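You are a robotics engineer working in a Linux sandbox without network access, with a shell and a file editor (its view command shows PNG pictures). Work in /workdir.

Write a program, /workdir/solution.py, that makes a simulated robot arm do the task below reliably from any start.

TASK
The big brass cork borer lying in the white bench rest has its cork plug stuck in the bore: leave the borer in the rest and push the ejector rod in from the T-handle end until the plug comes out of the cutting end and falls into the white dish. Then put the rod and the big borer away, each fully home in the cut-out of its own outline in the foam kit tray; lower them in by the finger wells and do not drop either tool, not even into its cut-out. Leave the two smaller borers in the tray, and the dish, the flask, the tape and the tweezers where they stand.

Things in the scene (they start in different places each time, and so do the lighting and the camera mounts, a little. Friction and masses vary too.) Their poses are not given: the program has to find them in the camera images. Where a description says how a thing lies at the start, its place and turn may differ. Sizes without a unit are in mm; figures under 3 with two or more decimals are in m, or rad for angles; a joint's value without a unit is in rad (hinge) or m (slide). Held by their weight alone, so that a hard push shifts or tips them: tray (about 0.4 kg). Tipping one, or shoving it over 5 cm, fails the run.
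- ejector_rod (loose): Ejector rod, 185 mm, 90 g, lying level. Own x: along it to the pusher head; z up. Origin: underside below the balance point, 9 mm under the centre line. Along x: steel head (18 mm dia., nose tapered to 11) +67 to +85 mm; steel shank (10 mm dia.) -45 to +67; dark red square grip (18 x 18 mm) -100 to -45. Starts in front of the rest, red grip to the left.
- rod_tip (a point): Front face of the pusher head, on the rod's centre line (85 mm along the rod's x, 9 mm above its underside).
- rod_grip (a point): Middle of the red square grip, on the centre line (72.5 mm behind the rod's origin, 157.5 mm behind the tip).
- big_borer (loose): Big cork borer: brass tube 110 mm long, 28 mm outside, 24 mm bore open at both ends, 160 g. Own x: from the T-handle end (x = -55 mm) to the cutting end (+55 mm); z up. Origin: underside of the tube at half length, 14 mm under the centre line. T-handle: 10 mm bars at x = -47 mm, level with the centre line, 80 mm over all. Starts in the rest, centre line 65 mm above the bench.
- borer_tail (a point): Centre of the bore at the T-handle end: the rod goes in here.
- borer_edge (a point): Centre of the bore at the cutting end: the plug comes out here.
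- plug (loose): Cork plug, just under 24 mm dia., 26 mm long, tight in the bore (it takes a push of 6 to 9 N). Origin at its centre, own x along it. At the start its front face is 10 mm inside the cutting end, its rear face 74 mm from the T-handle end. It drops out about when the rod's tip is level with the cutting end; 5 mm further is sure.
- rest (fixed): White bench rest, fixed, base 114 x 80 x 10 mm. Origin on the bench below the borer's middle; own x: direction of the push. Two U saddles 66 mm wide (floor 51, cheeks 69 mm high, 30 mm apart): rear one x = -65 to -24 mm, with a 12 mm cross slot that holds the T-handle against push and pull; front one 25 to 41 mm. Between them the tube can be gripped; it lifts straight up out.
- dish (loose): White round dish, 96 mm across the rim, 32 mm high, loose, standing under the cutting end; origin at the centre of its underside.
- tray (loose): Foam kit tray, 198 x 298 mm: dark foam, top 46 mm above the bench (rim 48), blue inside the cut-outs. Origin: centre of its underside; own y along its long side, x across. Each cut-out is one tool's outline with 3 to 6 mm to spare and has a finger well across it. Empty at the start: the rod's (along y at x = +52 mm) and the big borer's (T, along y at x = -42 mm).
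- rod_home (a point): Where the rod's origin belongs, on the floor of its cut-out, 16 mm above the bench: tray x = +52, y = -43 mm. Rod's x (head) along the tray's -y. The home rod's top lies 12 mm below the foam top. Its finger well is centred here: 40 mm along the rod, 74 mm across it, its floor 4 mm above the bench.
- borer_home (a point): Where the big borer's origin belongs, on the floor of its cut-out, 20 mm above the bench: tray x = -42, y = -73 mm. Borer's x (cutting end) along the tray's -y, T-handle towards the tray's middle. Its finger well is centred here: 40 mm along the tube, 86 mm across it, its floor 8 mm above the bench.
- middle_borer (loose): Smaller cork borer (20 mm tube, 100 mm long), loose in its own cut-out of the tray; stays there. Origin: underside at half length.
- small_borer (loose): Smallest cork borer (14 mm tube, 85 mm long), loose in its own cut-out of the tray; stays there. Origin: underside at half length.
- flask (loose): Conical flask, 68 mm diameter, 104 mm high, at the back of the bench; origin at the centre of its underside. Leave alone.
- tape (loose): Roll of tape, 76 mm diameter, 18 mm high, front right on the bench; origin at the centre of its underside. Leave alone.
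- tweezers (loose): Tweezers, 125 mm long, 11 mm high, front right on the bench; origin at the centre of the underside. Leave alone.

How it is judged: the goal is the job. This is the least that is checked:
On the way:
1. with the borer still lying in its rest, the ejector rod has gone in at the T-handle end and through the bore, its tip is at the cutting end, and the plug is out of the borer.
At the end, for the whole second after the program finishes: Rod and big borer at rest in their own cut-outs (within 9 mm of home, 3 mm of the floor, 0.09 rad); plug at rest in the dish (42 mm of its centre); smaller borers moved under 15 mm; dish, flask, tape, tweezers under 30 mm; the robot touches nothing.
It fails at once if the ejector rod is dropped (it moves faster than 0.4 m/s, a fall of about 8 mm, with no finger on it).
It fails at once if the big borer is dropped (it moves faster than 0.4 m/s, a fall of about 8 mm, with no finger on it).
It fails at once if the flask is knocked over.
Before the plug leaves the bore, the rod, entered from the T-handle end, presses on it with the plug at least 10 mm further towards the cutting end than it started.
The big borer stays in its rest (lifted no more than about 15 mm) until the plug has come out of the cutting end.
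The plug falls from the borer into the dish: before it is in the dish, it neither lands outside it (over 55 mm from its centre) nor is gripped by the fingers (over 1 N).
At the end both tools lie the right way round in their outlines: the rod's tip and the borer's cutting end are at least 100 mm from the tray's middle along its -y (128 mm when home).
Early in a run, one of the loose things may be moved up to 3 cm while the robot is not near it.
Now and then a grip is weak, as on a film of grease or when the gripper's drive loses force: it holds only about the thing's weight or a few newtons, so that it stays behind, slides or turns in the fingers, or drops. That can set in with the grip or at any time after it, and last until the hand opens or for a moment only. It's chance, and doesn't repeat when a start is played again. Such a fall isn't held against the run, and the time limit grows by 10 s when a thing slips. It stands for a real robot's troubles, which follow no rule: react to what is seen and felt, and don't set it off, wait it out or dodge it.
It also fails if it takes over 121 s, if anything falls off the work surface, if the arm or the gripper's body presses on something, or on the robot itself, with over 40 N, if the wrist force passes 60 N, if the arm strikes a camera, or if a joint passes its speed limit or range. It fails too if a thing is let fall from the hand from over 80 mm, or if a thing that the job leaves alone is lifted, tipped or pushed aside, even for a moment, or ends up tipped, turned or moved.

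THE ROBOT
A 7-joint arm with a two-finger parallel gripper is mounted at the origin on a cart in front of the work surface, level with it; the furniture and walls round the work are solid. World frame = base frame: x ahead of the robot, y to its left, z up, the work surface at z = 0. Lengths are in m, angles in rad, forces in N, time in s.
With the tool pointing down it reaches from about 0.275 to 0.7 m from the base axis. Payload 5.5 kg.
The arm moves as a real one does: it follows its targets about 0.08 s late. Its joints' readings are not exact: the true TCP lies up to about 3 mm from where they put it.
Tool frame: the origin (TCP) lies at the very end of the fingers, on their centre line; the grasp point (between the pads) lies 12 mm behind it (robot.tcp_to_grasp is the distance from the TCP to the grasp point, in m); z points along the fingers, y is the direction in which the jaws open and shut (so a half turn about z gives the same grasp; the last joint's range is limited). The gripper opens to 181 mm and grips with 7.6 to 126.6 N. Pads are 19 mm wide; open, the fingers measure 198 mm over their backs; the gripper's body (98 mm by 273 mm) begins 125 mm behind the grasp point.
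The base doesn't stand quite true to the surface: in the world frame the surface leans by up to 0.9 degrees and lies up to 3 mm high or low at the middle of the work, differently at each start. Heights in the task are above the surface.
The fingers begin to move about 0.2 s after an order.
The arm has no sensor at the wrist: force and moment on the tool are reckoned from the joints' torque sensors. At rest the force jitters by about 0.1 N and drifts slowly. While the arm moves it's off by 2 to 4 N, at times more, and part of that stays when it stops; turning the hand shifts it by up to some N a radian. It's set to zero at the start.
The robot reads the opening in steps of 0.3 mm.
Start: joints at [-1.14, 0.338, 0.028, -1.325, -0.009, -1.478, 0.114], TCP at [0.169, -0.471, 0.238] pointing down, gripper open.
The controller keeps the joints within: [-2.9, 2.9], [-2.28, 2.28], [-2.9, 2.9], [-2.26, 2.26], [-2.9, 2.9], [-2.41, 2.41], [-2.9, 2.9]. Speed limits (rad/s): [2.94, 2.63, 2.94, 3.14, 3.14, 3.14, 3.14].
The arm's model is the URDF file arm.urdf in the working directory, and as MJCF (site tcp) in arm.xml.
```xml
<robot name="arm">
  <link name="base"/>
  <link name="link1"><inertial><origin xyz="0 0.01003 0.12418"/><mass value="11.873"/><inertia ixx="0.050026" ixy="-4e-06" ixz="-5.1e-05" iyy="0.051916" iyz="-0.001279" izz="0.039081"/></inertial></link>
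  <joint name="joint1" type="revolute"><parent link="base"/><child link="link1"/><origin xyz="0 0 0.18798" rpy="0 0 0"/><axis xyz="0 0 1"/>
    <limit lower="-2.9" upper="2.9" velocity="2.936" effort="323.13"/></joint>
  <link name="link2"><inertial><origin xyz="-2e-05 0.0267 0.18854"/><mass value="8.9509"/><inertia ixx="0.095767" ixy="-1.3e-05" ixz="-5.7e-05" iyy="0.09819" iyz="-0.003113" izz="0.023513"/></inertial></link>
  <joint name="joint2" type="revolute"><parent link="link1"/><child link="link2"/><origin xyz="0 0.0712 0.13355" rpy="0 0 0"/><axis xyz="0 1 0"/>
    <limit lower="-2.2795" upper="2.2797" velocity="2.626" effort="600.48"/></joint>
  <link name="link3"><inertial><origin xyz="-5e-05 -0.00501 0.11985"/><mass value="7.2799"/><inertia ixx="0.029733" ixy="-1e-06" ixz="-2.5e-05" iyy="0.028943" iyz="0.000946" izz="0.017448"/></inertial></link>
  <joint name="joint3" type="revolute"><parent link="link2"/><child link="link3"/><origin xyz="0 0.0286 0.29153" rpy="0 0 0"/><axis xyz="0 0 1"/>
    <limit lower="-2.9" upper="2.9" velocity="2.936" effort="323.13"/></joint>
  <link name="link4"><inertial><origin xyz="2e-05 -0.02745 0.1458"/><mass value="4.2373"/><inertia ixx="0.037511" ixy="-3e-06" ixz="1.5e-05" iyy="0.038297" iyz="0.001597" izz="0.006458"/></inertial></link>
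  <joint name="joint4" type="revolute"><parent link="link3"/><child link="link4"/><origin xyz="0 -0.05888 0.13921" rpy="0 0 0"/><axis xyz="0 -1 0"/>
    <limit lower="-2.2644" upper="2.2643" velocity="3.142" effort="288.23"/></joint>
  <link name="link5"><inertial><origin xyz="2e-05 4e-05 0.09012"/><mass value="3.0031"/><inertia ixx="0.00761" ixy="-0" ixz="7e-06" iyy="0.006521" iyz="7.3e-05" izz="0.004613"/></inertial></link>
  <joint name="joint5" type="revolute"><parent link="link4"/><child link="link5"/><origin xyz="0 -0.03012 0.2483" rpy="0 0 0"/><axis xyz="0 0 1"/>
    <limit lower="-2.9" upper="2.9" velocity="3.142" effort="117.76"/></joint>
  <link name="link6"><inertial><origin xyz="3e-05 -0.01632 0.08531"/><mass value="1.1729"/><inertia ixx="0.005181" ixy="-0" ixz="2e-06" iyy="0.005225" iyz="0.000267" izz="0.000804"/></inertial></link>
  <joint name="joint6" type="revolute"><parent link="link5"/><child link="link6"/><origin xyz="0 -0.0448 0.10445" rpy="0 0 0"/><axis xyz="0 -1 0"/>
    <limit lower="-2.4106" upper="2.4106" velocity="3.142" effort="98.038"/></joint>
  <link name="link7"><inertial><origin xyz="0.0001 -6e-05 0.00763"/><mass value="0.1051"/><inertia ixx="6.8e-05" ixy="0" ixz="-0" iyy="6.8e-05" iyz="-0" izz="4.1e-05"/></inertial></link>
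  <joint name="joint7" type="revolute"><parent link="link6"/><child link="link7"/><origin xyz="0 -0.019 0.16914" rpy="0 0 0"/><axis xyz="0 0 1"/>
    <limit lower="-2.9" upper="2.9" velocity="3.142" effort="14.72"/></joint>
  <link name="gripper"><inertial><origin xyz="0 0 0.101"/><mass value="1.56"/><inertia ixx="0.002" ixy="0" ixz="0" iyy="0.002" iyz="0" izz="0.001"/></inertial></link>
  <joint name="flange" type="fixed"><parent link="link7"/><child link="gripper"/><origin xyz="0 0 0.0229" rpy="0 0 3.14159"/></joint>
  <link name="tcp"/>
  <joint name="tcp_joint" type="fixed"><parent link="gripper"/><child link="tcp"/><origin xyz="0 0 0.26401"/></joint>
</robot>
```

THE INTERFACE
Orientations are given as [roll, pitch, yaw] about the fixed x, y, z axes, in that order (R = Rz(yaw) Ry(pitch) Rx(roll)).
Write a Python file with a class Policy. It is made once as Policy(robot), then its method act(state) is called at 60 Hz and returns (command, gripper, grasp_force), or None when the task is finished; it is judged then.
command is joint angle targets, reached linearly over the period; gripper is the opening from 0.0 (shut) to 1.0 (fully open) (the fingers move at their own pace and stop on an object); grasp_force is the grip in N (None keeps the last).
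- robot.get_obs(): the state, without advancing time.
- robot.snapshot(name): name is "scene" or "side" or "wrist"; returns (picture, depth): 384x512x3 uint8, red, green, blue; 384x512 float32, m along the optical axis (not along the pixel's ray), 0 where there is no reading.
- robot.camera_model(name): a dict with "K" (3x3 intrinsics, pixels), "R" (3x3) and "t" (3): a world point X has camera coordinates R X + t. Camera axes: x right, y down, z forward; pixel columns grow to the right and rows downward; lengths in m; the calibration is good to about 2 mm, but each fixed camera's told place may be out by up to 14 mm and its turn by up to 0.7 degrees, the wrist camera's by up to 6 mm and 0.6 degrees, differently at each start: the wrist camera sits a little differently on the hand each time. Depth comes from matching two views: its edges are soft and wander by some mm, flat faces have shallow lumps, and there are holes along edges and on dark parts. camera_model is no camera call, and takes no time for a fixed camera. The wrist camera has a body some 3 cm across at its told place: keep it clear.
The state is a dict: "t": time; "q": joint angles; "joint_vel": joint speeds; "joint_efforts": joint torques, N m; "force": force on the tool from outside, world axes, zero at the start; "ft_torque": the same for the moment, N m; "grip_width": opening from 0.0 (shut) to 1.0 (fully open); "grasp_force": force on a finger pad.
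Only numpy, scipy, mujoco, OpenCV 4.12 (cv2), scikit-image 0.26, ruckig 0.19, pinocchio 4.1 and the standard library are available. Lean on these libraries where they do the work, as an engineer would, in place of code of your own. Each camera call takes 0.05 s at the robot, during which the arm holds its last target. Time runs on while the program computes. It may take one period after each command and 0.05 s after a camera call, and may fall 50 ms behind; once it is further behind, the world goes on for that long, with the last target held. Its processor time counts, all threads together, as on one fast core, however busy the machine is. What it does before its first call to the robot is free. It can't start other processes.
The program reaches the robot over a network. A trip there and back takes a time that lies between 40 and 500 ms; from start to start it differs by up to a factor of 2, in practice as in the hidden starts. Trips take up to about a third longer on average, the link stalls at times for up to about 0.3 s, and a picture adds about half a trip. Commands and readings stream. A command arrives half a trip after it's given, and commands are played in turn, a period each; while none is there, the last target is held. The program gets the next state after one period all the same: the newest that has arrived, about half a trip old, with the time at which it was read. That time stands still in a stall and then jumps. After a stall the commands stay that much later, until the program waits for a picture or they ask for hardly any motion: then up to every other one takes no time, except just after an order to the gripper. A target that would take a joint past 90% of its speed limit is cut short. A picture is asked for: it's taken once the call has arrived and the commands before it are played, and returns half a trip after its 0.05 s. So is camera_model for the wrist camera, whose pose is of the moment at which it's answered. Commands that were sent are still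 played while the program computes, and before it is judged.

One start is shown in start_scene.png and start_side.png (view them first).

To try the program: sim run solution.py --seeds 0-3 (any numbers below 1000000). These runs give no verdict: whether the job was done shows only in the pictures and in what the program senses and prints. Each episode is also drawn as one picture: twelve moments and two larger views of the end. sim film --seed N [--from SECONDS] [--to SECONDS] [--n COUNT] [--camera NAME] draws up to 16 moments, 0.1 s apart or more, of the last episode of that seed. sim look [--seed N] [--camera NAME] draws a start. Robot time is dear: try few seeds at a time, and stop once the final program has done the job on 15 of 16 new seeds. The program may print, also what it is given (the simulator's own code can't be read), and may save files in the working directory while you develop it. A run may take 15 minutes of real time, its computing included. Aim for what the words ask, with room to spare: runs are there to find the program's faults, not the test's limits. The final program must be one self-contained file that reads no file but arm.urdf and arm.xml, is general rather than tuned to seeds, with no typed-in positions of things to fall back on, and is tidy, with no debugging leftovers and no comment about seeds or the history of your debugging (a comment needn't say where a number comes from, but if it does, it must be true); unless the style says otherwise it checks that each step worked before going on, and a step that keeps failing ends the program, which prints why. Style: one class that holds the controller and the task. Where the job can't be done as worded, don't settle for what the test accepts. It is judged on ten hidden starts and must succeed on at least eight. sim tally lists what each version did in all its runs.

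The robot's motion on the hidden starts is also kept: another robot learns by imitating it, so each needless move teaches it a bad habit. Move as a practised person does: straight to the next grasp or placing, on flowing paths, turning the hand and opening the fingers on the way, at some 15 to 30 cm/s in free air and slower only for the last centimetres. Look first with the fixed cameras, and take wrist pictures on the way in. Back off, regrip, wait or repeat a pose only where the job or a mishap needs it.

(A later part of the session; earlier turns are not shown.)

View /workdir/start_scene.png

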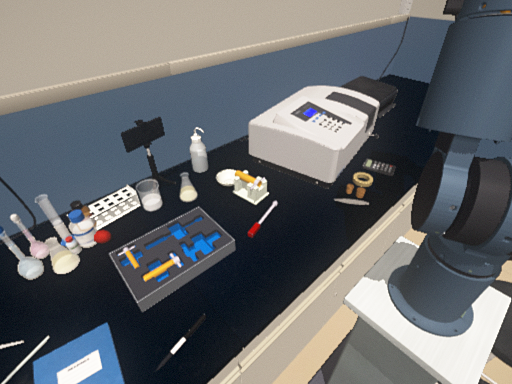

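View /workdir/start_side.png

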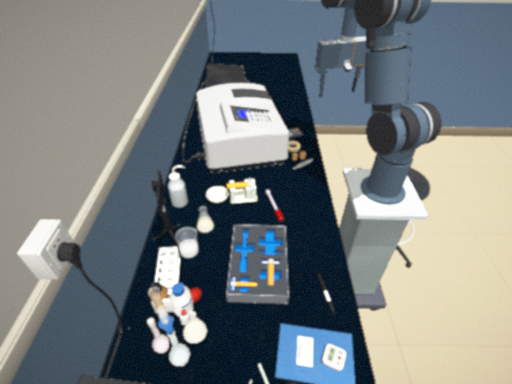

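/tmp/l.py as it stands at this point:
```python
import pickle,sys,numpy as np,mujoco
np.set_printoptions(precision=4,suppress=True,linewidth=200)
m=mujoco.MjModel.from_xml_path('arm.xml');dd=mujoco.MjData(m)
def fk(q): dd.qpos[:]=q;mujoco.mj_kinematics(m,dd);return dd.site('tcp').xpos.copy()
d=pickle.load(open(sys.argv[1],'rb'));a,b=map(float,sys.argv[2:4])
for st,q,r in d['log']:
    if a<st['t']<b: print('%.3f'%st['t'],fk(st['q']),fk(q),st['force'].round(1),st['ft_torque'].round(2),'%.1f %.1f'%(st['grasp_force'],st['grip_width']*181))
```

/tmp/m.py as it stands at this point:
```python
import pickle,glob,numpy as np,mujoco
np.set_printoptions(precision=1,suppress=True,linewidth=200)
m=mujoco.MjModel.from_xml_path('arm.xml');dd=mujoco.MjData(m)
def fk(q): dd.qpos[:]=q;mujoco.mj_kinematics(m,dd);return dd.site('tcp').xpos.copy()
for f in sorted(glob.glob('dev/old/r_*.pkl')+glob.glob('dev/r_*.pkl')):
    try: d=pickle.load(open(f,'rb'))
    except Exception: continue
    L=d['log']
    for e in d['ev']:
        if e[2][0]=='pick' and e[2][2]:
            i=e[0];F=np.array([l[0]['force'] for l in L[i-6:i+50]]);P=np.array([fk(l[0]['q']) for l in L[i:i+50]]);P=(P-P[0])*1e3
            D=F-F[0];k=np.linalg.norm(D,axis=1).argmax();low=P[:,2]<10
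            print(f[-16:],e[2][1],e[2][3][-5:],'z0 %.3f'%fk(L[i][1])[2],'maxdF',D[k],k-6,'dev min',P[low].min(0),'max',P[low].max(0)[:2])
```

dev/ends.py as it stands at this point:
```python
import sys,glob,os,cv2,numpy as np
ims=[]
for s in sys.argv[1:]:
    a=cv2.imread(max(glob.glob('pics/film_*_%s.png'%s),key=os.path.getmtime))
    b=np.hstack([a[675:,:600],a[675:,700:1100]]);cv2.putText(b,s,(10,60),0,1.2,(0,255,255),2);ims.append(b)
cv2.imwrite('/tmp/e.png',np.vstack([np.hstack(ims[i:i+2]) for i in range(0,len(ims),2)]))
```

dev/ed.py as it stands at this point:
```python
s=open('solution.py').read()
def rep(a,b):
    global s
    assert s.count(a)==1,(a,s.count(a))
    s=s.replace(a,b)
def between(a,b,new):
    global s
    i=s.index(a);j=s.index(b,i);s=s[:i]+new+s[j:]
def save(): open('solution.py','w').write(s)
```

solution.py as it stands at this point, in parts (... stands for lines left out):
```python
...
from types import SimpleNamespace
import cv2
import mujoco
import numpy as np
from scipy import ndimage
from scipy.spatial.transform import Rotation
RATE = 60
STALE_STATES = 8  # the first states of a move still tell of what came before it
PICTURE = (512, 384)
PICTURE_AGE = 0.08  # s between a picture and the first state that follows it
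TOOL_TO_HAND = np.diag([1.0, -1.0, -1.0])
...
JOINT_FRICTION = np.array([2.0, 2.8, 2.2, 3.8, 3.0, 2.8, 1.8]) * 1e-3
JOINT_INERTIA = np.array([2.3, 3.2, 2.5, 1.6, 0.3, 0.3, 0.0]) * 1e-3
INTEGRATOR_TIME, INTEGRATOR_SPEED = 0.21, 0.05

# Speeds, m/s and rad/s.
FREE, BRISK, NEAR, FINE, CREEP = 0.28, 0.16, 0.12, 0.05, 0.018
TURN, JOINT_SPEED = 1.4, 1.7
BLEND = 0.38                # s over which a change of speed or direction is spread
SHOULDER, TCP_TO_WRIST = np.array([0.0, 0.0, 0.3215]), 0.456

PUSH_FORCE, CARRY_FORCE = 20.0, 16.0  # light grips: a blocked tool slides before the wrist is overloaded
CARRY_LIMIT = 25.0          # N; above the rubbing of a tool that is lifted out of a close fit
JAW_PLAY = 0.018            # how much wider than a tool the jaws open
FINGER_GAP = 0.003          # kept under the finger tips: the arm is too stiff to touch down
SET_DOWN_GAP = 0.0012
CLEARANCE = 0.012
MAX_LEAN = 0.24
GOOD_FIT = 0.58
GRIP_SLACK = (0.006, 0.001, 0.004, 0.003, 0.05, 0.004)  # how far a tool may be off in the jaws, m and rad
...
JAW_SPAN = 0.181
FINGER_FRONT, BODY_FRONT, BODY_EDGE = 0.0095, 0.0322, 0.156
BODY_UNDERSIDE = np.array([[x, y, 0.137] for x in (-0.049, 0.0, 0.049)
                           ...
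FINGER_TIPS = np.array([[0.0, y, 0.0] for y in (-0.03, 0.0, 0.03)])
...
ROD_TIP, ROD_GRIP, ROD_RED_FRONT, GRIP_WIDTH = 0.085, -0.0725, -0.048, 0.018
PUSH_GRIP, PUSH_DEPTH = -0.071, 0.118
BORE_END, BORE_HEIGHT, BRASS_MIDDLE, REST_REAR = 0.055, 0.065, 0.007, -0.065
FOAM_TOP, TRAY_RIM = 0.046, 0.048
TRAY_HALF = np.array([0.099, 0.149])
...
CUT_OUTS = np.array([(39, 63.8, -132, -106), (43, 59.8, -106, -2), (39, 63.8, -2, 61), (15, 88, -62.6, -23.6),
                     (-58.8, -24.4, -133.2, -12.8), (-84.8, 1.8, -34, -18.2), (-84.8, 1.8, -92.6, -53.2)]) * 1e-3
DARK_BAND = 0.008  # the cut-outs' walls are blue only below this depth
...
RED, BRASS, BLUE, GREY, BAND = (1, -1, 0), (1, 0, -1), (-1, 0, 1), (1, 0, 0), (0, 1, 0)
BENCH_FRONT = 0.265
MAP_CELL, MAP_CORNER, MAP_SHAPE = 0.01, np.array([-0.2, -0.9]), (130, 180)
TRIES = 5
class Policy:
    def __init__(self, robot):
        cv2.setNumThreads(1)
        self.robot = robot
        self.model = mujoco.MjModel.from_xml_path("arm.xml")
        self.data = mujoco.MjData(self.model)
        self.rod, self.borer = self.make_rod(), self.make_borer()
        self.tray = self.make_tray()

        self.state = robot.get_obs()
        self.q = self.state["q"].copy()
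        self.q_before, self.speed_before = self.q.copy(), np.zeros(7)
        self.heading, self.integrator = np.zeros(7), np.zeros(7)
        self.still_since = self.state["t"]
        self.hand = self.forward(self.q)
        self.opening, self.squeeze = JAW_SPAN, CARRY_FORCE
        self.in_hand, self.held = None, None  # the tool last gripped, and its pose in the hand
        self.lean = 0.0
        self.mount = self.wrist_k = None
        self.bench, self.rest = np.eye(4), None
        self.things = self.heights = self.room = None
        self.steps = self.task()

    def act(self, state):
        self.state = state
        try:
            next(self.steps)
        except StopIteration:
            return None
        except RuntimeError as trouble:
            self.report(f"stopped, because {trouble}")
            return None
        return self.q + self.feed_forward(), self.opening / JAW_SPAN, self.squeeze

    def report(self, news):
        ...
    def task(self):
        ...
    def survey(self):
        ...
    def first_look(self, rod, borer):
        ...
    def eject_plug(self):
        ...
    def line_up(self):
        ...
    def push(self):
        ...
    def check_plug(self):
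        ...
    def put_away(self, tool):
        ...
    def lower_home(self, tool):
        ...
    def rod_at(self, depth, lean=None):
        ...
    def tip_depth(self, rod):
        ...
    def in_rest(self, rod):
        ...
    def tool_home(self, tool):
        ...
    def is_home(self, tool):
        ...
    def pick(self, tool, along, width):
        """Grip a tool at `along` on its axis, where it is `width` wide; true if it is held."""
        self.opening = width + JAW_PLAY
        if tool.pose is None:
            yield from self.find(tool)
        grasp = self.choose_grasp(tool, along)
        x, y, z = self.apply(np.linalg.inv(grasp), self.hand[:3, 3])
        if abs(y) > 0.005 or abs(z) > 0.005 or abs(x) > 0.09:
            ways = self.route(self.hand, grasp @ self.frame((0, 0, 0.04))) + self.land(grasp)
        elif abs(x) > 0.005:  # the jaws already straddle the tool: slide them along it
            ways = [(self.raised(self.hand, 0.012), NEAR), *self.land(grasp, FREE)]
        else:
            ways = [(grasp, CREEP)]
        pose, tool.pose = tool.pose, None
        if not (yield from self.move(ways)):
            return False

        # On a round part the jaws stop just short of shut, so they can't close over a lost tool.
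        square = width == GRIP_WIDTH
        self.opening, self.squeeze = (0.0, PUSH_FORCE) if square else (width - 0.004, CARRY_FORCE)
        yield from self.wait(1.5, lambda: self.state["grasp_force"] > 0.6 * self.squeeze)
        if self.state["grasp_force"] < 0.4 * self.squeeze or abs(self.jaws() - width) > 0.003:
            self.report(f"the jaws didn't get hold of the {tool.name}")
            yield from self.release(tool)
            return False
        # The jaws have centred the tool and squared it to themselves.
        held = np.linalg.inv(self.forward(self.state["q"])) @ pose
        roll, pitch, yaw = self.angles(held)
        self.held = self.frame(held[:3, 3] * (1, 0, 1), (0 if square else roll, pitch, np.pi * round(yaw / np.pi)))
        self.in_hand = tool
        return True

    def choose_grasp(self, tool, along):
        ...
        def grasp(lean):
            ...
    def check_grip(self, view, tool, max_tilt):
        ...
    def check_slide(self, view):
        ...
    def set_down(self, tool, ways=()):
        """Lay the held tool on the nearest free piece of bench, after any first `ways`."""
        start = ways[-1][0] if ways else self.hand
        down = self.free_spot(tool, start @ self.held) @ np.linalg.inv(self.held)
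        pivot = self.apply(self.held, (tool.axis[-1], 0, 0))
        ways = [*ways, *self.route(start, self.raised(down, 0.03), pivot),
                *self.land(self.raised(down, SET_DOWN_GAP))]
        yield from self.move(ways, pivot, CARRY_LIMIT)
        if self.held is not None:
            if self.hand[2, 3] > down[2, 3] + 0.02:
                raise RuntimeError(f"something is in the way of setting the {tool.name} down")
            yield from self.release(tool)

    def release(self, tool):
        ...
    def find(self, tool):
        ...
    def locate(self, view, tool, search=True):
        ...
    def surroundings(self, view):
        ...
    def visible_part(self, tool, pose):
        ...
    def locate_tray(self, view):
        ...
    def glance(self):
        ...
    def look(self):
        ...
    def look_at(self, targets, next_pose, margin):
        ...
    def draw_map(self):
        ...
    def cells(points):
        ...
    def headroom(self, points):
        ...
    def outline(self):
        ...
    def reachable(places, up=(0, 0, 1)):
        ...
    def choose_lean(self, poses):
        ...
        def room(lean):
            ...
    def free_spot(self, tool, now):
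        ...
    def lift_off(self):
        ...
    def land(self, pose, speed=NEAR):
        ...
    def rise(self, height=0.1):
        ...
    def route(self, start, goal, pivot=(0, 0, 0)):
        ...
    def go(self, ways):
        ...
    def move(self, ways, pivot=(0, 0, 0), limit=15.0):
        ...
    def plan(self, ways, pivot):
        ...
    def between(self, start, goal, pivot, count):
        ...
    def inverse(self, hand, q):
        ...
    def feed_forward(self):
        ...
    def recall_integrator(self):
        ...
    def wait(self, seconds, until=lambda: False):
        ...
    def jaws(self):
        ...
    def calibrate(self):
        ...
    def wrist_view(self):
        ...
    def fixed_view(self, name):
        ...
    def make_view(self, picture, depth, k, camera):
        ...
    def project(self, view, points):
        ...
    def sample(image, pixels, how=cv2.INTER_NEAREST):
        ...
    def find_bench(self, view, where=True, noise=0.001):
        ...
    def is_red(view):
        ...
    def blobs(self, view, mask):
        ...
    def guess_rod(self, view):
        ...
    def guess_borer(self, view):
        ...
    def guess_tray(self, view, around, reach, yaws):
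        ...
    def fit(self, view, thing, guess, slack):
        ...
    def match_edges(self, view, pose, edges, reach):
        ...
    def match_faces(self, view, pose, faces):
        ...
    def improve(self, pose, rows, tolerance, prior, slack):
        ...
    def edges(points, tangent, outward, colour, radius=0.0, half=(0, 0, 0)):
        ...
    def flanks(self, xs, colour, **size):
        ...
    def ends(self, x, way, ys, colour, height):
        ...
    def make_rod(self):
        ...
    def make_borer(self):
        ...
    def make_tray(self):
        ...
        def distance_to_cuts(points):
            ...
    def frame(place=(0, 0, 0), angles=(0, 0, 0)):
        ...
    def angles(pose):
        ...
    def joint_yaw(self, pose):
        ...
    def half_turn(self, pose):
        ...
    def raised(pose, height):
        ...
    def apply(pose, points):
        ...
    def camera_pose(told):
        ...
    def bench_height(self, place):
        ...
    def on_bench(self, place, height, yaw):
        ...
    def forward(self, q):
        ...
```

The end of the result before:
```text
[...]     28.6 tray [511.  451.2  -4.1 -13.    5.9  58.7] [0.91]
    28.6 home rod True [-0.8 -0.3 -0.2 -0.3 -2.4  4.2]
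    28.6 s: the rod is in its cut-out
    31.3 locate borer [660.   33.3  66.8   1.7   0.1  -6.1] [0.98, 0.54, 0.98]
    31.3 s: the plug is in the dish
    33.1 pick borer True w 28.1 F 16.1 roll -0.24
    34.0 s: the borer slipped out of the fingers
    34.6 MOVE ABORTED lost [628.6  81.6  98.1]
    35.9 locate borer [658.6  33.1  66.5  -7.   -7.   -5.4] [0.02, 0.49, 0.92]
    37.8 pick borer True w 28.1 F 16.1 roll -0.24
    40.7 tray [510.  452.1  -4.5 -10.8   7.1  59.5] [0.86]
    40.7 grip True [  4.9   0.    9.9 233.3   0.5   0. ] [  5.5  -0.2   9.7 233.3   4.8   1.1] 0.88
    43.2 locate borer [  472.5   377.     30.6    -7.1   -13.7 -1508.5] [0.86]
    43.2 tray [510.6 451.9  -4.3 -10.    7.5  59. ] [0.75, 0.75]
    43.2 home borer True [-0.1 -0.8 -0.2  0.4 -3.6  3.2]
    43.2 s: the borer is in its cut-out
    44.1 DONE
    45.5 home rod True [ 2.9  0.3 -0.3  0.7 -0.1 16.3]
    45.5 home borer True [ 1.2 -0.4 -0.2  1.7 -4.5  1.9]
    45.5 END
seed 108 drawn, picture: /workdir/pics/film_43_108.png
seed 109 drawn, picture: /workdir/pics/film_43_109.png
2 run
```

```bash
cd /workdir && sim film --seed 109 --from 7.9 --to 10.9 --n 16 --camera wrist && python - <<'E'
import cv2,numpy as np,glob,os
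for f,t0,dt in(('pics/part_6_109.png',8,.4),(max(glob.glob('pics/part_*_109.png'),key=os.path.getmtime),7.9,.2)):
    a=cv2.imread(f).astype(float);print(f)
    for i in range(16):
        b=a[i//4*225:i//4*225+225,i%4*300:i%4*300+300]
        r=b[...,2]-b[...,1];top=r[100:125,133:142].mean(1);bot=r[150:175,133:142].mean(1)
        w=b[15:45,125:150,2].mean(0)
        print('%.1f'%(t0+i*dt),'top %.2f bot %.2f'%(125-np.clip(top/top[-3:].mean(),0,1).sum(),150+np.clip(bot/bot[:3].mean(),0,1).sum()),'shank %.2f'%(b[15:45,125:150,2]>50).sum(1).mean())
E
python /tmp/l.py dev/r_22339128250.pkl 7.9 10.9 | awk 'NR%4==0'
```

```text
picture: /workdir/pics/part_7_109.png
pics/part_6_109.png
8.0 top 113.58 bot 162.33 shank 10.00
8.4 top 113.65 bot 162.26 shank 10.00
8.8 top 112.68 bot 162.25 shank 10.00
9.2 top 112.79 bot 162.18 shank 10.00
9.6 top 112.97 bot 162.15 shank 10.00
10.0 top 112.98 bot 162.18 shank 10.00
10.4 top 113.01 bot 162.18 shank 10.00
10.8 top 112.99 bot 162.18 shank 10.00
11.2 top 112.99 bot 162.18 shank 10.00
11.6 top 113.00 bot 162.19 shank 10.00
12.0 top 113.03 bot 162.17 shank 10.00
12.4 top 113.33 bot 161.66 shank 11.00
12.8 top 112.84 bot 161.01 shank 10.90
13.2 top 112.82 bot 161.10 shank 11.00
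13.6 top 112.70 bot 161.58 shank 10.80
14.0 top 113.77 bot 162.18 shank 10.70
pics/part_7_109.png
7.9 top 113.50 bot 162.36 shank 10.00
8.1 top 113.69 bot 162.40 shank 10.00
8.3 top 113.70 bot 162.55 shank 10.00
8.5 top 113.69 bot 162.62 shank 11.00
8.7 top 113.08 bot 162.55 shank 10.00
8.9 top 113.08 bot 162.56 shank 10.00
9.1 top 113.11 bot 162.60 shank 10.00
9.3 top 113.13 bot 162.60 shank 10.00
9.5 top 113.17 bot 162.60 shank 10.00
9.7 top 113.18 bot 162.62 shank 10.00
9.9 top 113.24 bot 162.62 shank 10.00
10.1 top 113.24 bot 162.73 shank 10.00
10.3 top 113.19 bot 162.66 shank 10.00
10.5 top 113.20 bot 162.72 shank 10.00
10.7 top 113.21 bot 162.77 shank 10.00
10.9 top 113.19 bot 162.77 shank 10.00
7.983 [0.5679 0.1967 0.0026] [0.5676 0.197  0.0027] [-3.1  1.4  3.3] [-0.18 -0.09 -0.22] 17.4 17.8
8.050 [0.5679 0.1967 0.0026] [0.5676 0.197  0.0027] [-2.1  0.7  3.1] [-0.19 -0.15 -0.24] 20.0 17.8
8.125 [0.5679 0.1967 0.0026] [0.5676 0.197  0.0034] [-2.3  0.9  3.5] [-0.19 -0.14 -0.25] 20.0 17.8
8.192 [0.5679 0.1967 0.0026] [0.5676 0.197  0.0059] [-1.7  0.5  3.1] [-0.22 -0.27 -0.24] 18.2 17.8
8.258 [0.5679 0.1967 0.0026] [0.5677 0.197  0.0128] [-1.7  0.6  3.4] [-0.25 -0.33 -0.22] 14.6 18.0
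8.325 [0.5679 0.1967 0.0026] [0.5672 0.1973 0.0246] [-1.4  0.6  3.3] [-0.26 -0.35 -0.21] 14.4 18.0
8.392 [0.5679 0.1965 0.0026] [0.5642 0.1987 0.0367] [-2.1  0.6  1.5] [-0.2  -0.14 -0.24] 14.4 18.0
8.458 [0.5679 0.1965 0.0026] [0.5573 0.2015 0.0437] [-1.2  1.   1.4] [-0.17 -0.26 -0.18] 14.4 18.0
8.525 [0.5665 0.1958 0.0029] [0.5474 0.2047 0.046 ] [-1.5  0.7 -0.9] [-0.11 -0.05 -0.08] 14.4 18.0
8.592 [0.5658 0.1955 0.0067] [0.5363 0.2071 0.0468] [-1.  -0.1 -3.7] [ 0.12  0.17 -0.05] 14.4 18.0
8.658 [0.5664 0.1958 0.0159] [0.5249 0.2082 0.0475] [-0.6  0.3 -5.1] [ 0.5   0.19 -0.1 ] 19.8 17.8
8.717 [0.5659 0.1962 0.0262] [0.5134 0.208  0.0483] [ 0.9 -0.1 -1.3] [ 0.24  0.03 -0.  ] 20.0 17.8
8.783 [0.5617 0.1968 0.0362] [0.5019 0.2064 0.0491] [ 1.4 -0.4 -1.2] [0.05 0.03 0.24] 20.0 17.8
8.850 [0.5573 0.2003 0.0439] [0.4905 0.2035 0.0498] [ 1.  -0.7 -0.3] [ 0.14  0.06 -0.02] 20.0 17.8
8.925 [0.5491 0.2045 0.0485] [0.4793 0.1992 0.0506] [ 2.8  0.7 -0. ] [ 0.16 -0.18  0.22] 20.0 17.8
8.992 [0.5375 0.2062 0.0498] [0.4685 0.1936 0.0514] [ 1.8  0.1 -0.4] [ 0.07 -0.16  0.09] 20.0 17.8
9.058 [0.5246 0.2064 0.0503] [0.4581 0.1868 0.0521] [ 0.5  0.4 -0.2] [ 0.06 -0.17  0.08] 20.0 17.8
9.133 [0.511  0.2052 0.0508] [0.4483 0.1787 0.0529] [ 0.2 -0.6 -0.3] [ 0.01 -0.2  -0.11] 20.0 17.8
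9.192 [0.5008 0.2035 0.0513] [0.4393 0.1695 0.0537] [0.6 0.3 0.2] [ 0.03 -0.31  0.05] 20.0 17.8
9.258 [0.4891 0.2008 0.052 ] [0.4311 0.1591 0.0544] [ 0.5 -0.9  0.2] [ 0.03 -0.31 -0.18] 20.0 17.8
9.325 [0.4777 0.1966 0.0527] [0.4237 0.1478 0.0552] [ 0.  -0.6 -0.8] [ 0.12 -0.05 -0.18] 20.0 17.8
9.392 [0.467  0.1907 0.0535] [0.4174 0.1356 0.056 ] [0.7 1.3 0.1] [ 0.19 -0.29  0.18] 20.0 17.8
9.458 [0.4568 0.1835 0.0543] [0.4122 0.1225 0.0567] [ 1.  -1.2 -0.5] [ 0.12 -0.19 -0.25] 20.0 17.8
9.517 [0.4484 0.1763 0.0549] [0.4081 0.1087 0.0575] [-0.8 -0.3  0.1] [ 0.18 -0.28 -0.12] 20.0 17.8
9.592 [0.4386 0.1655 0.0558] [0.4052 0.0944 0.0583] [-1.   0.3 -0.4] [ 0.24 -0.12  0.02] 20.0 17.8
9.658 [0.4304 0.1554 0.0566] [0.4036 0.0795 0.059 ] [ 0.2 -0.1 -0.2] [ 0.2  -0.2  -0.02] 20.0 17.8
9.725 [0.4231 0.1446 0.0573] [0.4033 0.0643 0.0598] [ 0.4  0.4 -1.5] [ 0.24 -0.03 -0.09] 20.0 17.8
9.792 [0.4171 0.1326 0.0581] [0.4045 0.05   0.0605] [-0.5 -0.3 -0.7] [ 0.25 -0.08 -0.13] 20.0 17.8
9.858 [0.4122 0.1195 0.0589] [0.4081 0.0395 0.061 ] [-0.2 -0.8 -1.4] [ 0.19  0.   -0.19] 20.0 17.8
9.925 [0.4085 0.1055 0.0596] [0.414  0.0346 0.0613] [ 0.5 -1.6  0.8] [ 0.4  -0.29 -0.36] 20.0 17.8
9.983 [0.4063 0.0929 0.0603] [0.4202 0.0335 0.0613] [-0.  -0.6 -0. ] [ 0.41 -0.16 -0.17] 20.0 17.8
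10.050 [0.4049 0.078  0.0611] [0.4242 0.0334 0.0613] [-0.1 -2.2 -0.4] [ 0.24 -0.02 -0.29] 20.0 17.8
10.125 [0.4052 0.0614 0.0619] [0.4256 0.0334 0.0613] [-0.9 -2.8 -1.4] [ 0.04  0.15 -0.21] 20.0 17.8
10.192 [0.4073 0.0488 0.0624] [0.4257 0.0334 0.0613] [ 0.  -2.6 -0.7] [ 0.11  0.09 -0.29] 20.0 17.8
10.250 [0.4113 0.0414 0.0627] [0.4257 0.0334 0.0613] [ 2.7 -1.7 -1. ] [ 0.19 -0.28 -0.01] 20.0 17.8
10.792 [0.4267 0.0338 0.0615] [0.4257 0.0334 0.0613] [ 0.2 -2.4  0.5] [ 0.43 -0.07 -0.23] 20.0 17.8
10.792 [0.4267 0.0338 0.0615] [0.4257 0.0334 0.0622] [ 0.2 -2.4  0.5] [ 0.43 -0.07 -0.23] 20.0 17.8
10.792 [0.4267 0.0338 0.0615] [0.4258 0.0334 0.0661] [ 0.2 -2.4  0.5] [ 0.43 -0.07 -0.23] 20.0 17.8
```

```bash
cd /workdir && cat > /tmp/m.py <<'E'
import pickle,glob,numpy as np
n=0
for f in sorted(glob.glob('dev/old/r_*.pkl')+glob.glob('dev/r_*.pkl')):
    try: d=pickle.load(open(f,'rb'))
    except Exception: continue
    L=d['log'];ev=[e for e in d['ev'] if e[2][0]!='move']
    for k,e in enumerate(ev):
        if e[2][0]=='pick' and e[2][2]:
            i=e[0];G=np.array([l[0]['grasp_force'] for l in L[i+4:i+40]]);sq=L[i][2][2];n+=1
            nx=[x[2] for x in ev[k+1:k+4] if x[2][0] in('grip','MOVE ABORTED')][:1]
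            out=nx and (nx[0][:2] if nx[0][0]!='grip' else (nx[0][1],round(nx[0][3][4]-nx[0][2][4])))
            if G.min()<sq-.5 or (out and out[0] is not True): print(f[-15:],e[2][1],'%.1f'%e[1],sq,G[::3].round(1),out)
print(n,'grips')
E
python /tmp/m.py
```

```text
/r_22020620.pkl borer 26.0 20.0 [20. 20. 20. 20. 20. 20. 20. 20. 20. 20. 20. 20.] ('MOVE ABORTED', 'lost')
/r_22079422.pkl borer 29.4 16.0 [16. 16. 16. 16. 16. 16. 16. 16. 16. 16. 16. 16.] ('MOVE ABORTED', 'lost')
22108777223.pkl borer 29.8 16.0 [16. 16. 16. 16. 16. 16. 16. 16. 16. 16. 16. 16.] ('MOVE ABORTED', 'force')
22108848557.pkl rod 18.3 16.0 [16.  16.  16.   9.4  8.9  8.8  8.8  8.8  8.8  8.3  0.   0. ] ('MOVE ABORTED', 'lost')
22108850335.pkl borer 28.0 16.0 [16.  16.  16.  16.  16.  13.6 12.  11.8 11.8 11.8 11.7 16. ] (True, -13)
22121662882.pkl borer 27.8 16.0 [16.  16.  16.  10.6  8.7  8.6  8.5  8.5  8.5  8.5  8.5  8.5] ('MOVE ABORTED', 'lost')
22148058753.pkl rod 17.2 25.0 [24.6 24.6 24.6 24.6 24.6 24.6 24.6 24.6 24.6 24.6 24.5 24.5] (True, -4)
22148058753.pkl rod 25.7 16.0 [16. 16. 16. 16. 16. 16. 16. 16. 16. 16. 16. 16.] (False, 2)
22148058753.pkl borer 50.0 16.0 [16. 16. 16. 16. 16. 16. 16. 16. 16. 16. 16. 16.] (False, 4)
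22178457349.pkl rod 26.9 25.0 [24. 24. 24. 24. 24. 24. 24. 24. 24. 24. 24. 24.] (True, 11)
22178457349.pkl rod 33.1 16.0 [16. 16. 16. 16. 16. 16. 16. 16. 16. 16. 16. 16.] (False, 7)
22178457349.pkl borer 52.5 16.0 [16. 16. 16. 16. 16. 16. 16. 16. 16. 16. 16. 16.] (False, 1)
22178457349.pkl borer 71.5 16.0 [16. 16. 16. 16. 16. 16. 16. 16. 16. 16. 16. 16.] ('MOVE ABORTED', 'force')
22232082815.pkl rod 25.4 25.0 [24.9 24.9 24.9 24.9 24.9 24.9 24.9 24.9 24.9 24.9 24.9 24.9] (False, 3)
22232082815.pkl rod 31.5 16.0 [16.  16.  16.  14.8 14.6 14.6 14.6 14.6 14.6 14.6 14.6 14.6] ('MOVE ABORTED', 'lost')
22339128250.pkl rod 8.0 20.0 [20.  20.  20.  16.1 14.6 14.4 14.4 14.4 14.4 14.4 14.4 14.4] (False, 84)
22339128250.pkl borer 33.1 16.0 [16. 16. 16. 16. 16. 16. 16. 16. 16. 16. 16. 16.] ('MOVE ABORTED', 'lost')
75 grips
```

```bash
cd /workdir && mv dev/r_*.pkl dev/old/; sim run solution.py --seeds 112-115 && python dev/ends.py 112 113 114 115
```

View /tmp/e.png

```text
seed 112: ran (12.74 s, 0.31 s of it while the program computed)
  peaks (forces smoothed over 0.04 s; joint_speed as a share of its limit): {'wrist_N': 43.72, 'joint_speed': 0.43}
  printed:
    9.8 s: the rod has shifted in the fingers
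    10.6 s: the hand met resistance
    11.3 s: stopped, because something is in the way of setting the rod down
seed 113: ran (35.39 s, 0.55 s of it while the program computed)
  peaks (forces smoothed over 0.04 s; joint_speed as a share of its limit): {'wrist_N': 9.36, 'joint_speed': 0.54}
  printed:
    23.7 s: the rod is in its cut-out
    26.3 s: the plug is in the dish
    33.1 s: the borer is in its cut-out
seed 114: ran (35.23 s, 0.4 s of it while the program computed)
  peaks (forces smoothed over 0.04 s; joint_speed as a share of its limit): {'wrist_N': 5.47, 'joint_speed': 0.54}
  printed:
    23.2 s: the rod is in its cut-out
    26.0 s: the plug is in the dish
    33.0 s: the borer is in its cut-out
seed 115: ran (36.85 s, 0.62 s of it while the program computed)
  peaks (forces smoothed over 0.04 s; joint_speed as a share of its limit): {'wrist_N': 5.41, 'joint_speed': 0.54}
  printed:
    24.4 s: the rod is in its cut-out
    27.4 s: the plug is in the dish
    34.5 s: the borer is in its cut-out
seed 112 drawn, picture: /workdir/pics/film_47_112.png
seed 113 drawn, picture: /workdir/pics/film_47_113.png
seed 114 drawn, picture: /workdir/pics/film_47_114.png
seed 115 drawn, picture: /workdir/pics/film_47_115.png
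4 run
```

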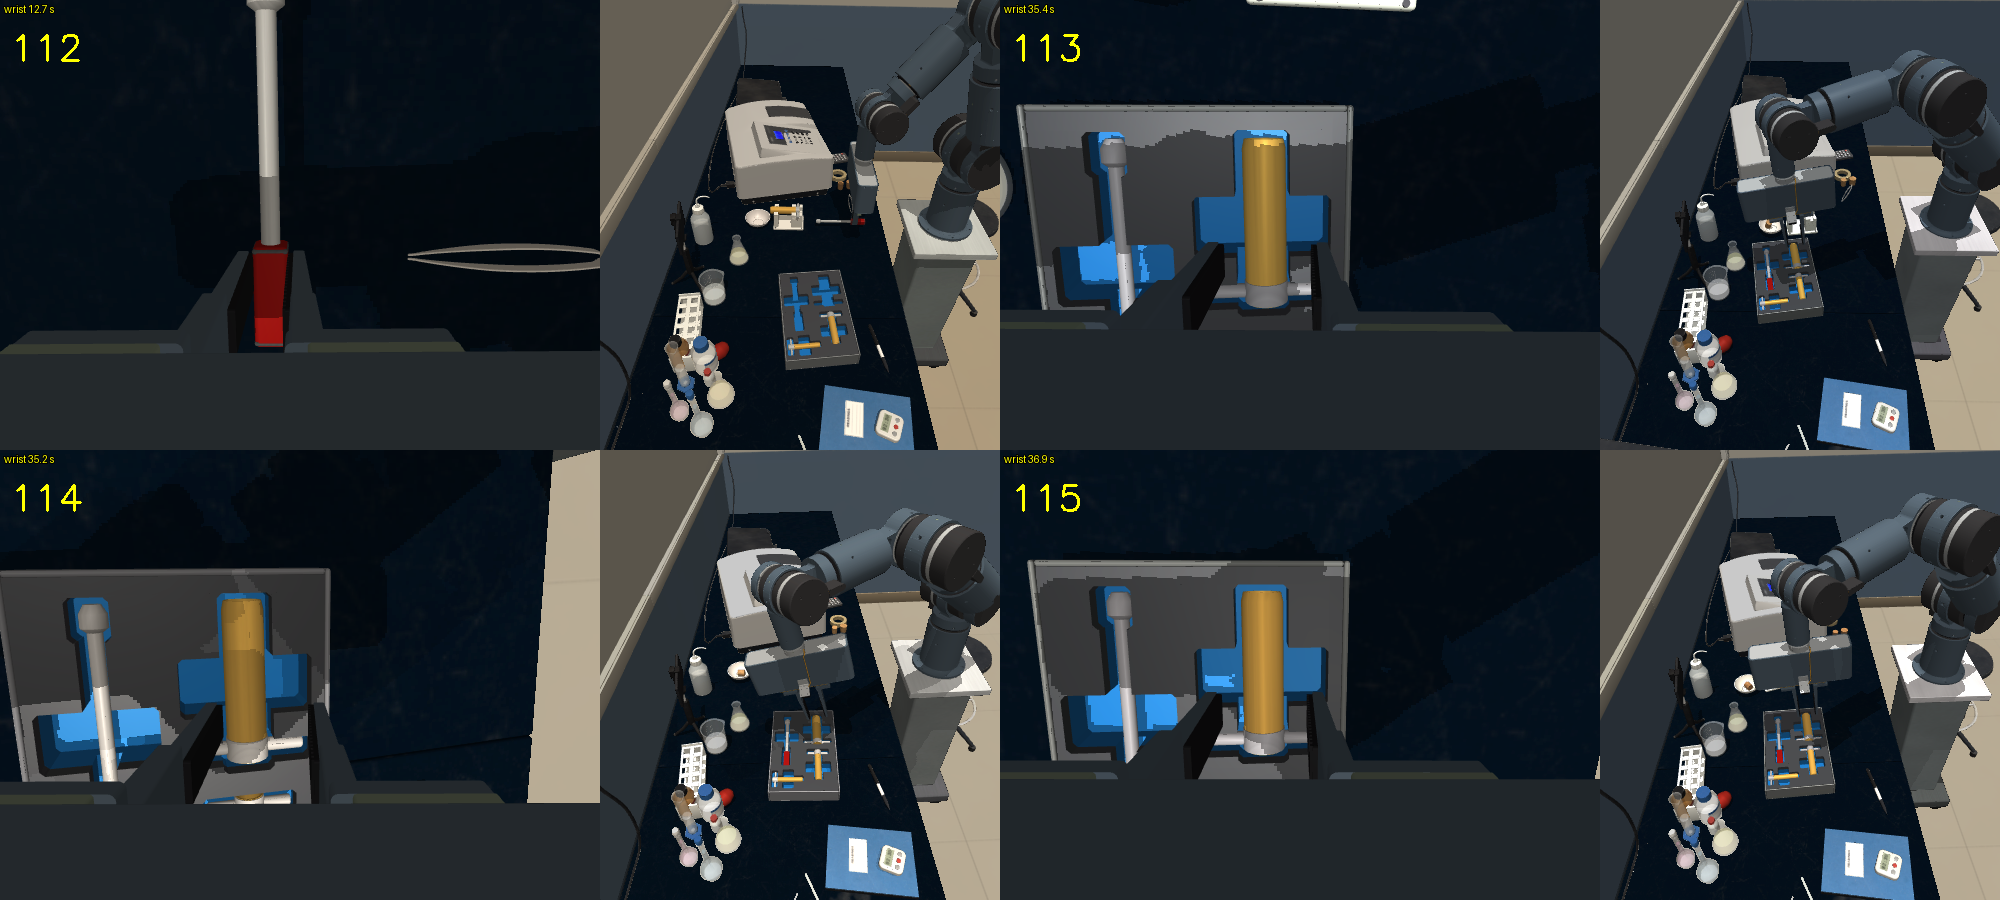

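```bash
cd /workdir && sim film --seed 112 --from 7.5 --to 11.25 --n 16 --camera wrist;  sim film --seed 112 --from 8.2 --to 11.2 --n 16 --camera scene; sim film --seed 112 --from 9.6 --to 11.0 --n 4 --camera side
```

```text
picture: /workdir/pics/part_8_112.png
picture: /workdir/pics/part_9_112.png
picture: /workdir/pics/part_10_112.png
```

View /workdir/pics/part_8_112.png

```bash
cd /workdir && python - <<'E'
import cv2,numpy as np
a=cv2.imread('pics/part_9_112.png');print(a.shape)
t=[cv2.resize(a[i//4*225+75:i//4*225+155,i%4*300+115:i%4*300+215],None,fx=4.5,fy=4.5,interpolation=cv2.INTER_CUBIC) for i in range(16)]
for i,x in enumerate(t): cv2.putText(x,'%.1f'%(8.2+.2*i),(5,25),0,.8,(0,255,255),2)
cv2.imwrite('/tmp/z.png',np.vstack([np.hstack(t[i:i+4]) for i in range(0,16,4)]))
E
```

View /tmp/z.png

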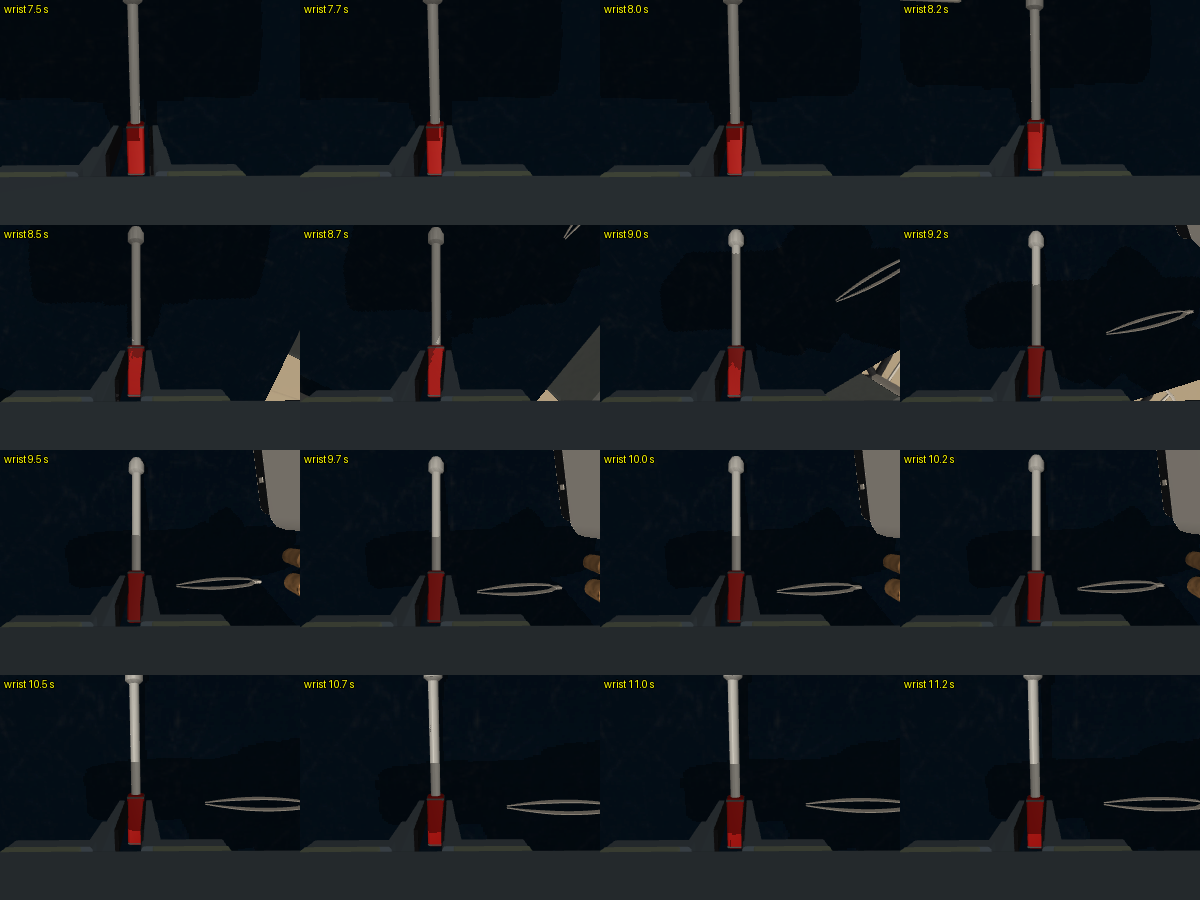

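```text
(900, 1200, 3)
```

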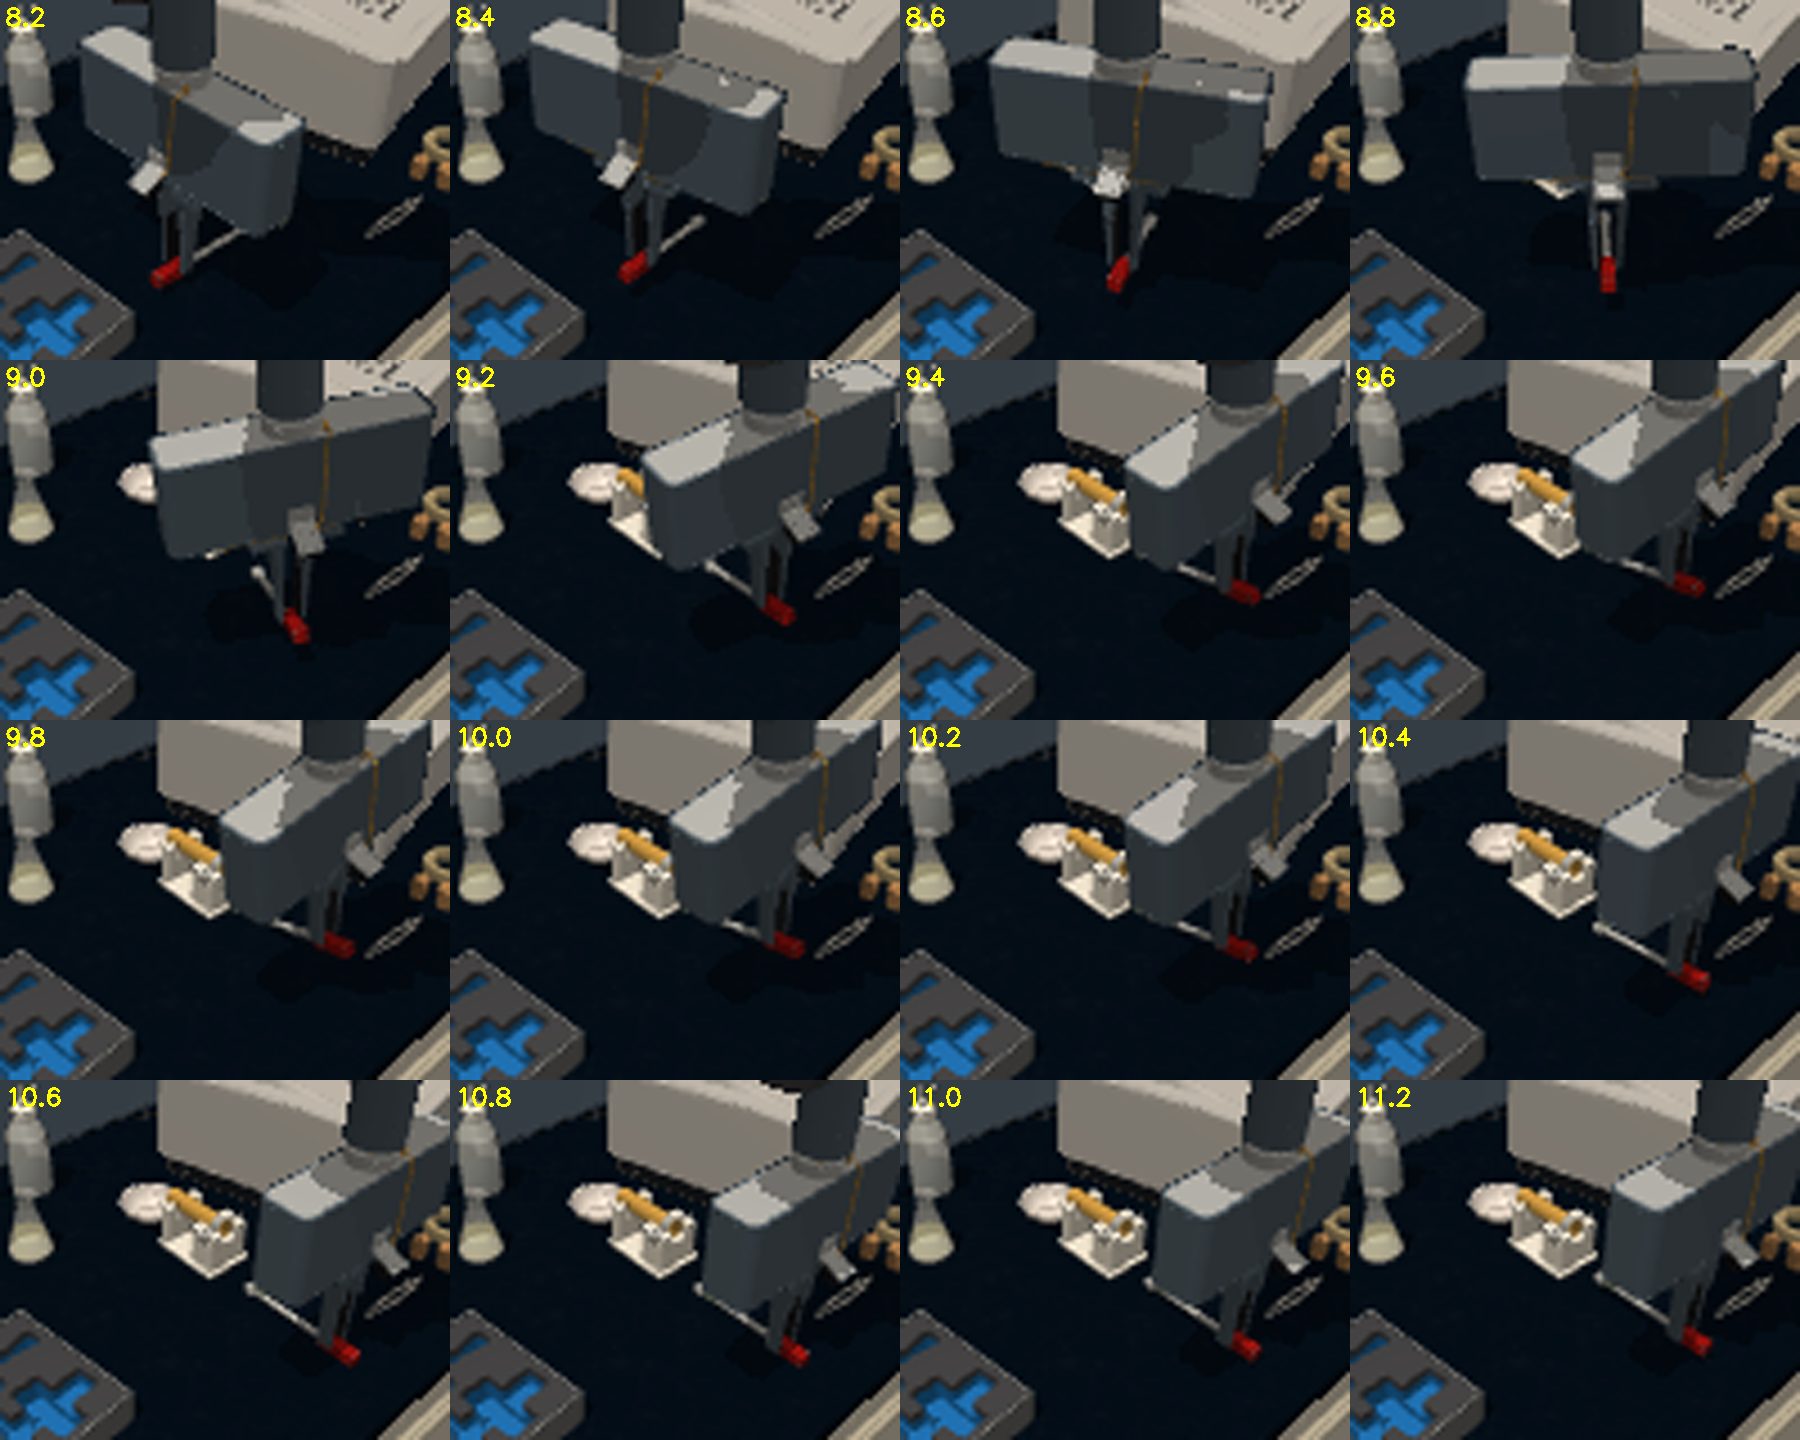

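```bash
cd /workdir && python - <<'E'
import sys;sys.path.insert(0,'dev')
from ed import *
rep('''PUSH_FORCE, CARRY_FORCE = 20.0, 16.0  # light grips: a blocked tool slides before the wrist is overloaded
''','''SQUEEZE = 16.0              # N; light, so that a blocked tool slides before the wrist is overloaded
''')
rep('''        self.opening, self.squeeze = JAW_SPAN, CARRY_FORCE
''','''        self.opening = JAW_SPAN
''')
rep('''self.opening / JAW_SPAN, self.squeeze''','''self.opening / JAW_SPAN, SQUEEZE''')
rep('''        self.opening, self.squeeze = (0.0, PUSH_FORCE) if square else (width - 0.004, CARRY_FORCE)
''','''        self.opening = 0.0 if square else width - 0.004
''')
rep('''> 0.6 * self.squeeze)''','''> 0.6 * SQUEEZE)''')
rep('''< 0.4 * self.squeeze or''','''< 0.4 * SQUEEZE or''')
rep('''        ways = [*ways, *self.route(start, self.raised(down, 0.03), pivot),
                *self.land(self.raised(down, SET_DOWN_GAP))]
        yield from self.move(ways, pivot, CARRY_LIMIT)
        if self.held is not None:
            if self.hand[2, 3] > down[2, 3] + 0.02:
                raise RuntimeError(f"something is in the way of setting the {tool.name} down")
            yield from self.release(tool)
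''','''        landing = self.land(self.raised(down, SET_DOWN_GAP))
        ways = [*ways, *self.route(start, self.raised(down, 0.03), pivot), *landing]
        for _ in range(TRIES):
            if (yield from self.move(ways, pivot, CARRY_LIMIT)):
                yield from self.release(tool)
            if self.held is None:
                return
            # A tool that hangs low meets the bench early and is pushed back up: only land it again.
            if np.linalg.norm((self.hand - down)[:2, 3]) < 0.02 and self.hand[2, 3] < down[2, 3] + 0.05:
                ways = landing
        raise RuntimeError(f"something is in the way of setting the {tool.name} down")
''')
save()
E
grep -n squeeze solution.py
cat > /tmp/low.py <<'E'
class Policy(Checked):
    low=[('rod',True),('borer',False)]
    def choose_grasp(s,tool,along):
        g=super().choose_grasp(tool,along);s.off=0
        if s.low and s.low[0][0]==tool.name: s.low=s.low[1:];s.off=.005 if tool is s.rod else .008;s.say('INDUCED low grip');return s.raised(g,s.off)
        return g
    def pick(s,*a):
        ok=yield from super().pick(*a)
        if ok: s.held=s.raised(s.held,s.off)
        return ok
    def check_grip(s,*a,**k):
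        if s.off: s.off=0;return False
        return super().check_grip(*a,**k)
E
cat dev/final_look.py /tmp/low.py > /tmp/x.py; python dev/mk.py /tmp/x.py; sim run dev/run.py --seeds 112
```

```text
seed 112: stopped at 51.83 s: the force at the wrist passed 60 N (51.83 s, 1.72 s of it while the program computed)
  peaks (forces smoothed over 0.04 s; joint_speed as a share of its limit): {'wrist_N': 60.32, 'joint_speed': 0.54}
  printed:
    dev/r_22384712245.pkl
    4.4 locate rod [  467.8   107.6     3.6     0.     -1.7 -1549.8] [0.69, 0.69]
    4.4 locate borer [614.    6.3  60.8   2.4  -2.3 -12.1] [0.44, 0.54, 0.99]
    6.0 locate rod [  467.7   109.2     3.4     0.1    -2.3 -1557. ] [0.78]
    6.0 INDUCED low grip
    7.6 pick rod True w 17.8 F 16.5 roll -0.00
    10.8 s: the hand met resistance
    11.4 MOVE ABORTED force [351.2  24.1   7.5]
    12.9 locate rod [425.2  23.8   4.3  -3.9  -6.5 -15.1] [0.85]
    14.0 pick rod True w 18.0 F 16.0 roll -0.00
    15.6 grip True [71.2  0.   6.   0.  -0.4  0. ] [71.2  0.1  5.8 -0.   3.1  0.2] 0.70
    18.8 slide True 55.4 [0.43, 0.9]
    18.8 push False 102.2 lean -0.24
    21.9 locate rod [419.3  23.4   4.1  -5.8  -4.9 -15.1] [0.97]
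    23.4 pick rod True w 17.8 F 15.8 roll 0.00
    24.8 grip True [71.  -0.   6.3  0.   0.3  0. ] [71.8 -0.   6.1 -0.   4.1 -0.5] 0.95
    28.0 slide True 71.7 [0.94, 0.94]
    28.0 push True 117.9 lean -0.24
    31.4 locate rod [419.8  23.3   4.2  -5.5  -5.1 -16.9] [0.94]
    33.1 pick rod True w 9.6 F 16.0 roll 0.00
    36.0 tray [513.  436.6  -7.   -1.2  -2.7 104.7] [0.94]
    36.0 grip True [-1.5 -0.   5.5 -6.3  2.5  0. ] [-1.8 -0.   5.5 -6.3  3.6  0.2] 0.79
    38.4 locate rod [  569.1   399.6    18.      2.7    -4.7 -1462.8] [0.9]
    38.4 tray [512.9 436.3  -7.5  -6.   -3.1 106.5] [0.91]
    38.4 home rod True [-0.4 -0.   0.  -0.4  1.3  1.5]
    38.4 s: the rod is in its cut-out
    41.2 locate borer [614.6   5.8  60.9  21.9   2.2 -13.1] [0.94, 0.53, 0.94]
    41.2 s: the plug is in the dish
    41.2 INDUCED low grip
    43.1 pick borer True w 28.1 F 16.1 roll -0.24
    46.0 tray [512.3 437.2  -7.1  -0.6  -3.5 107.4] [0.86]
    47.9 s: the hand met resistance
    48.5 MOVE ABORTED force [490.7 169.4  16.2]
    49.2 s: the hand met resistance
    49.8 MOVE ABORTED force [490.6 169.1   5. ]
    51.3 locate borer [  495.8   165.2     8.9     3.5     1.  -1467.2] [0.82]
seed 112 drawn, picture: /workdir/pics/film_48_112.png
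1 run
```

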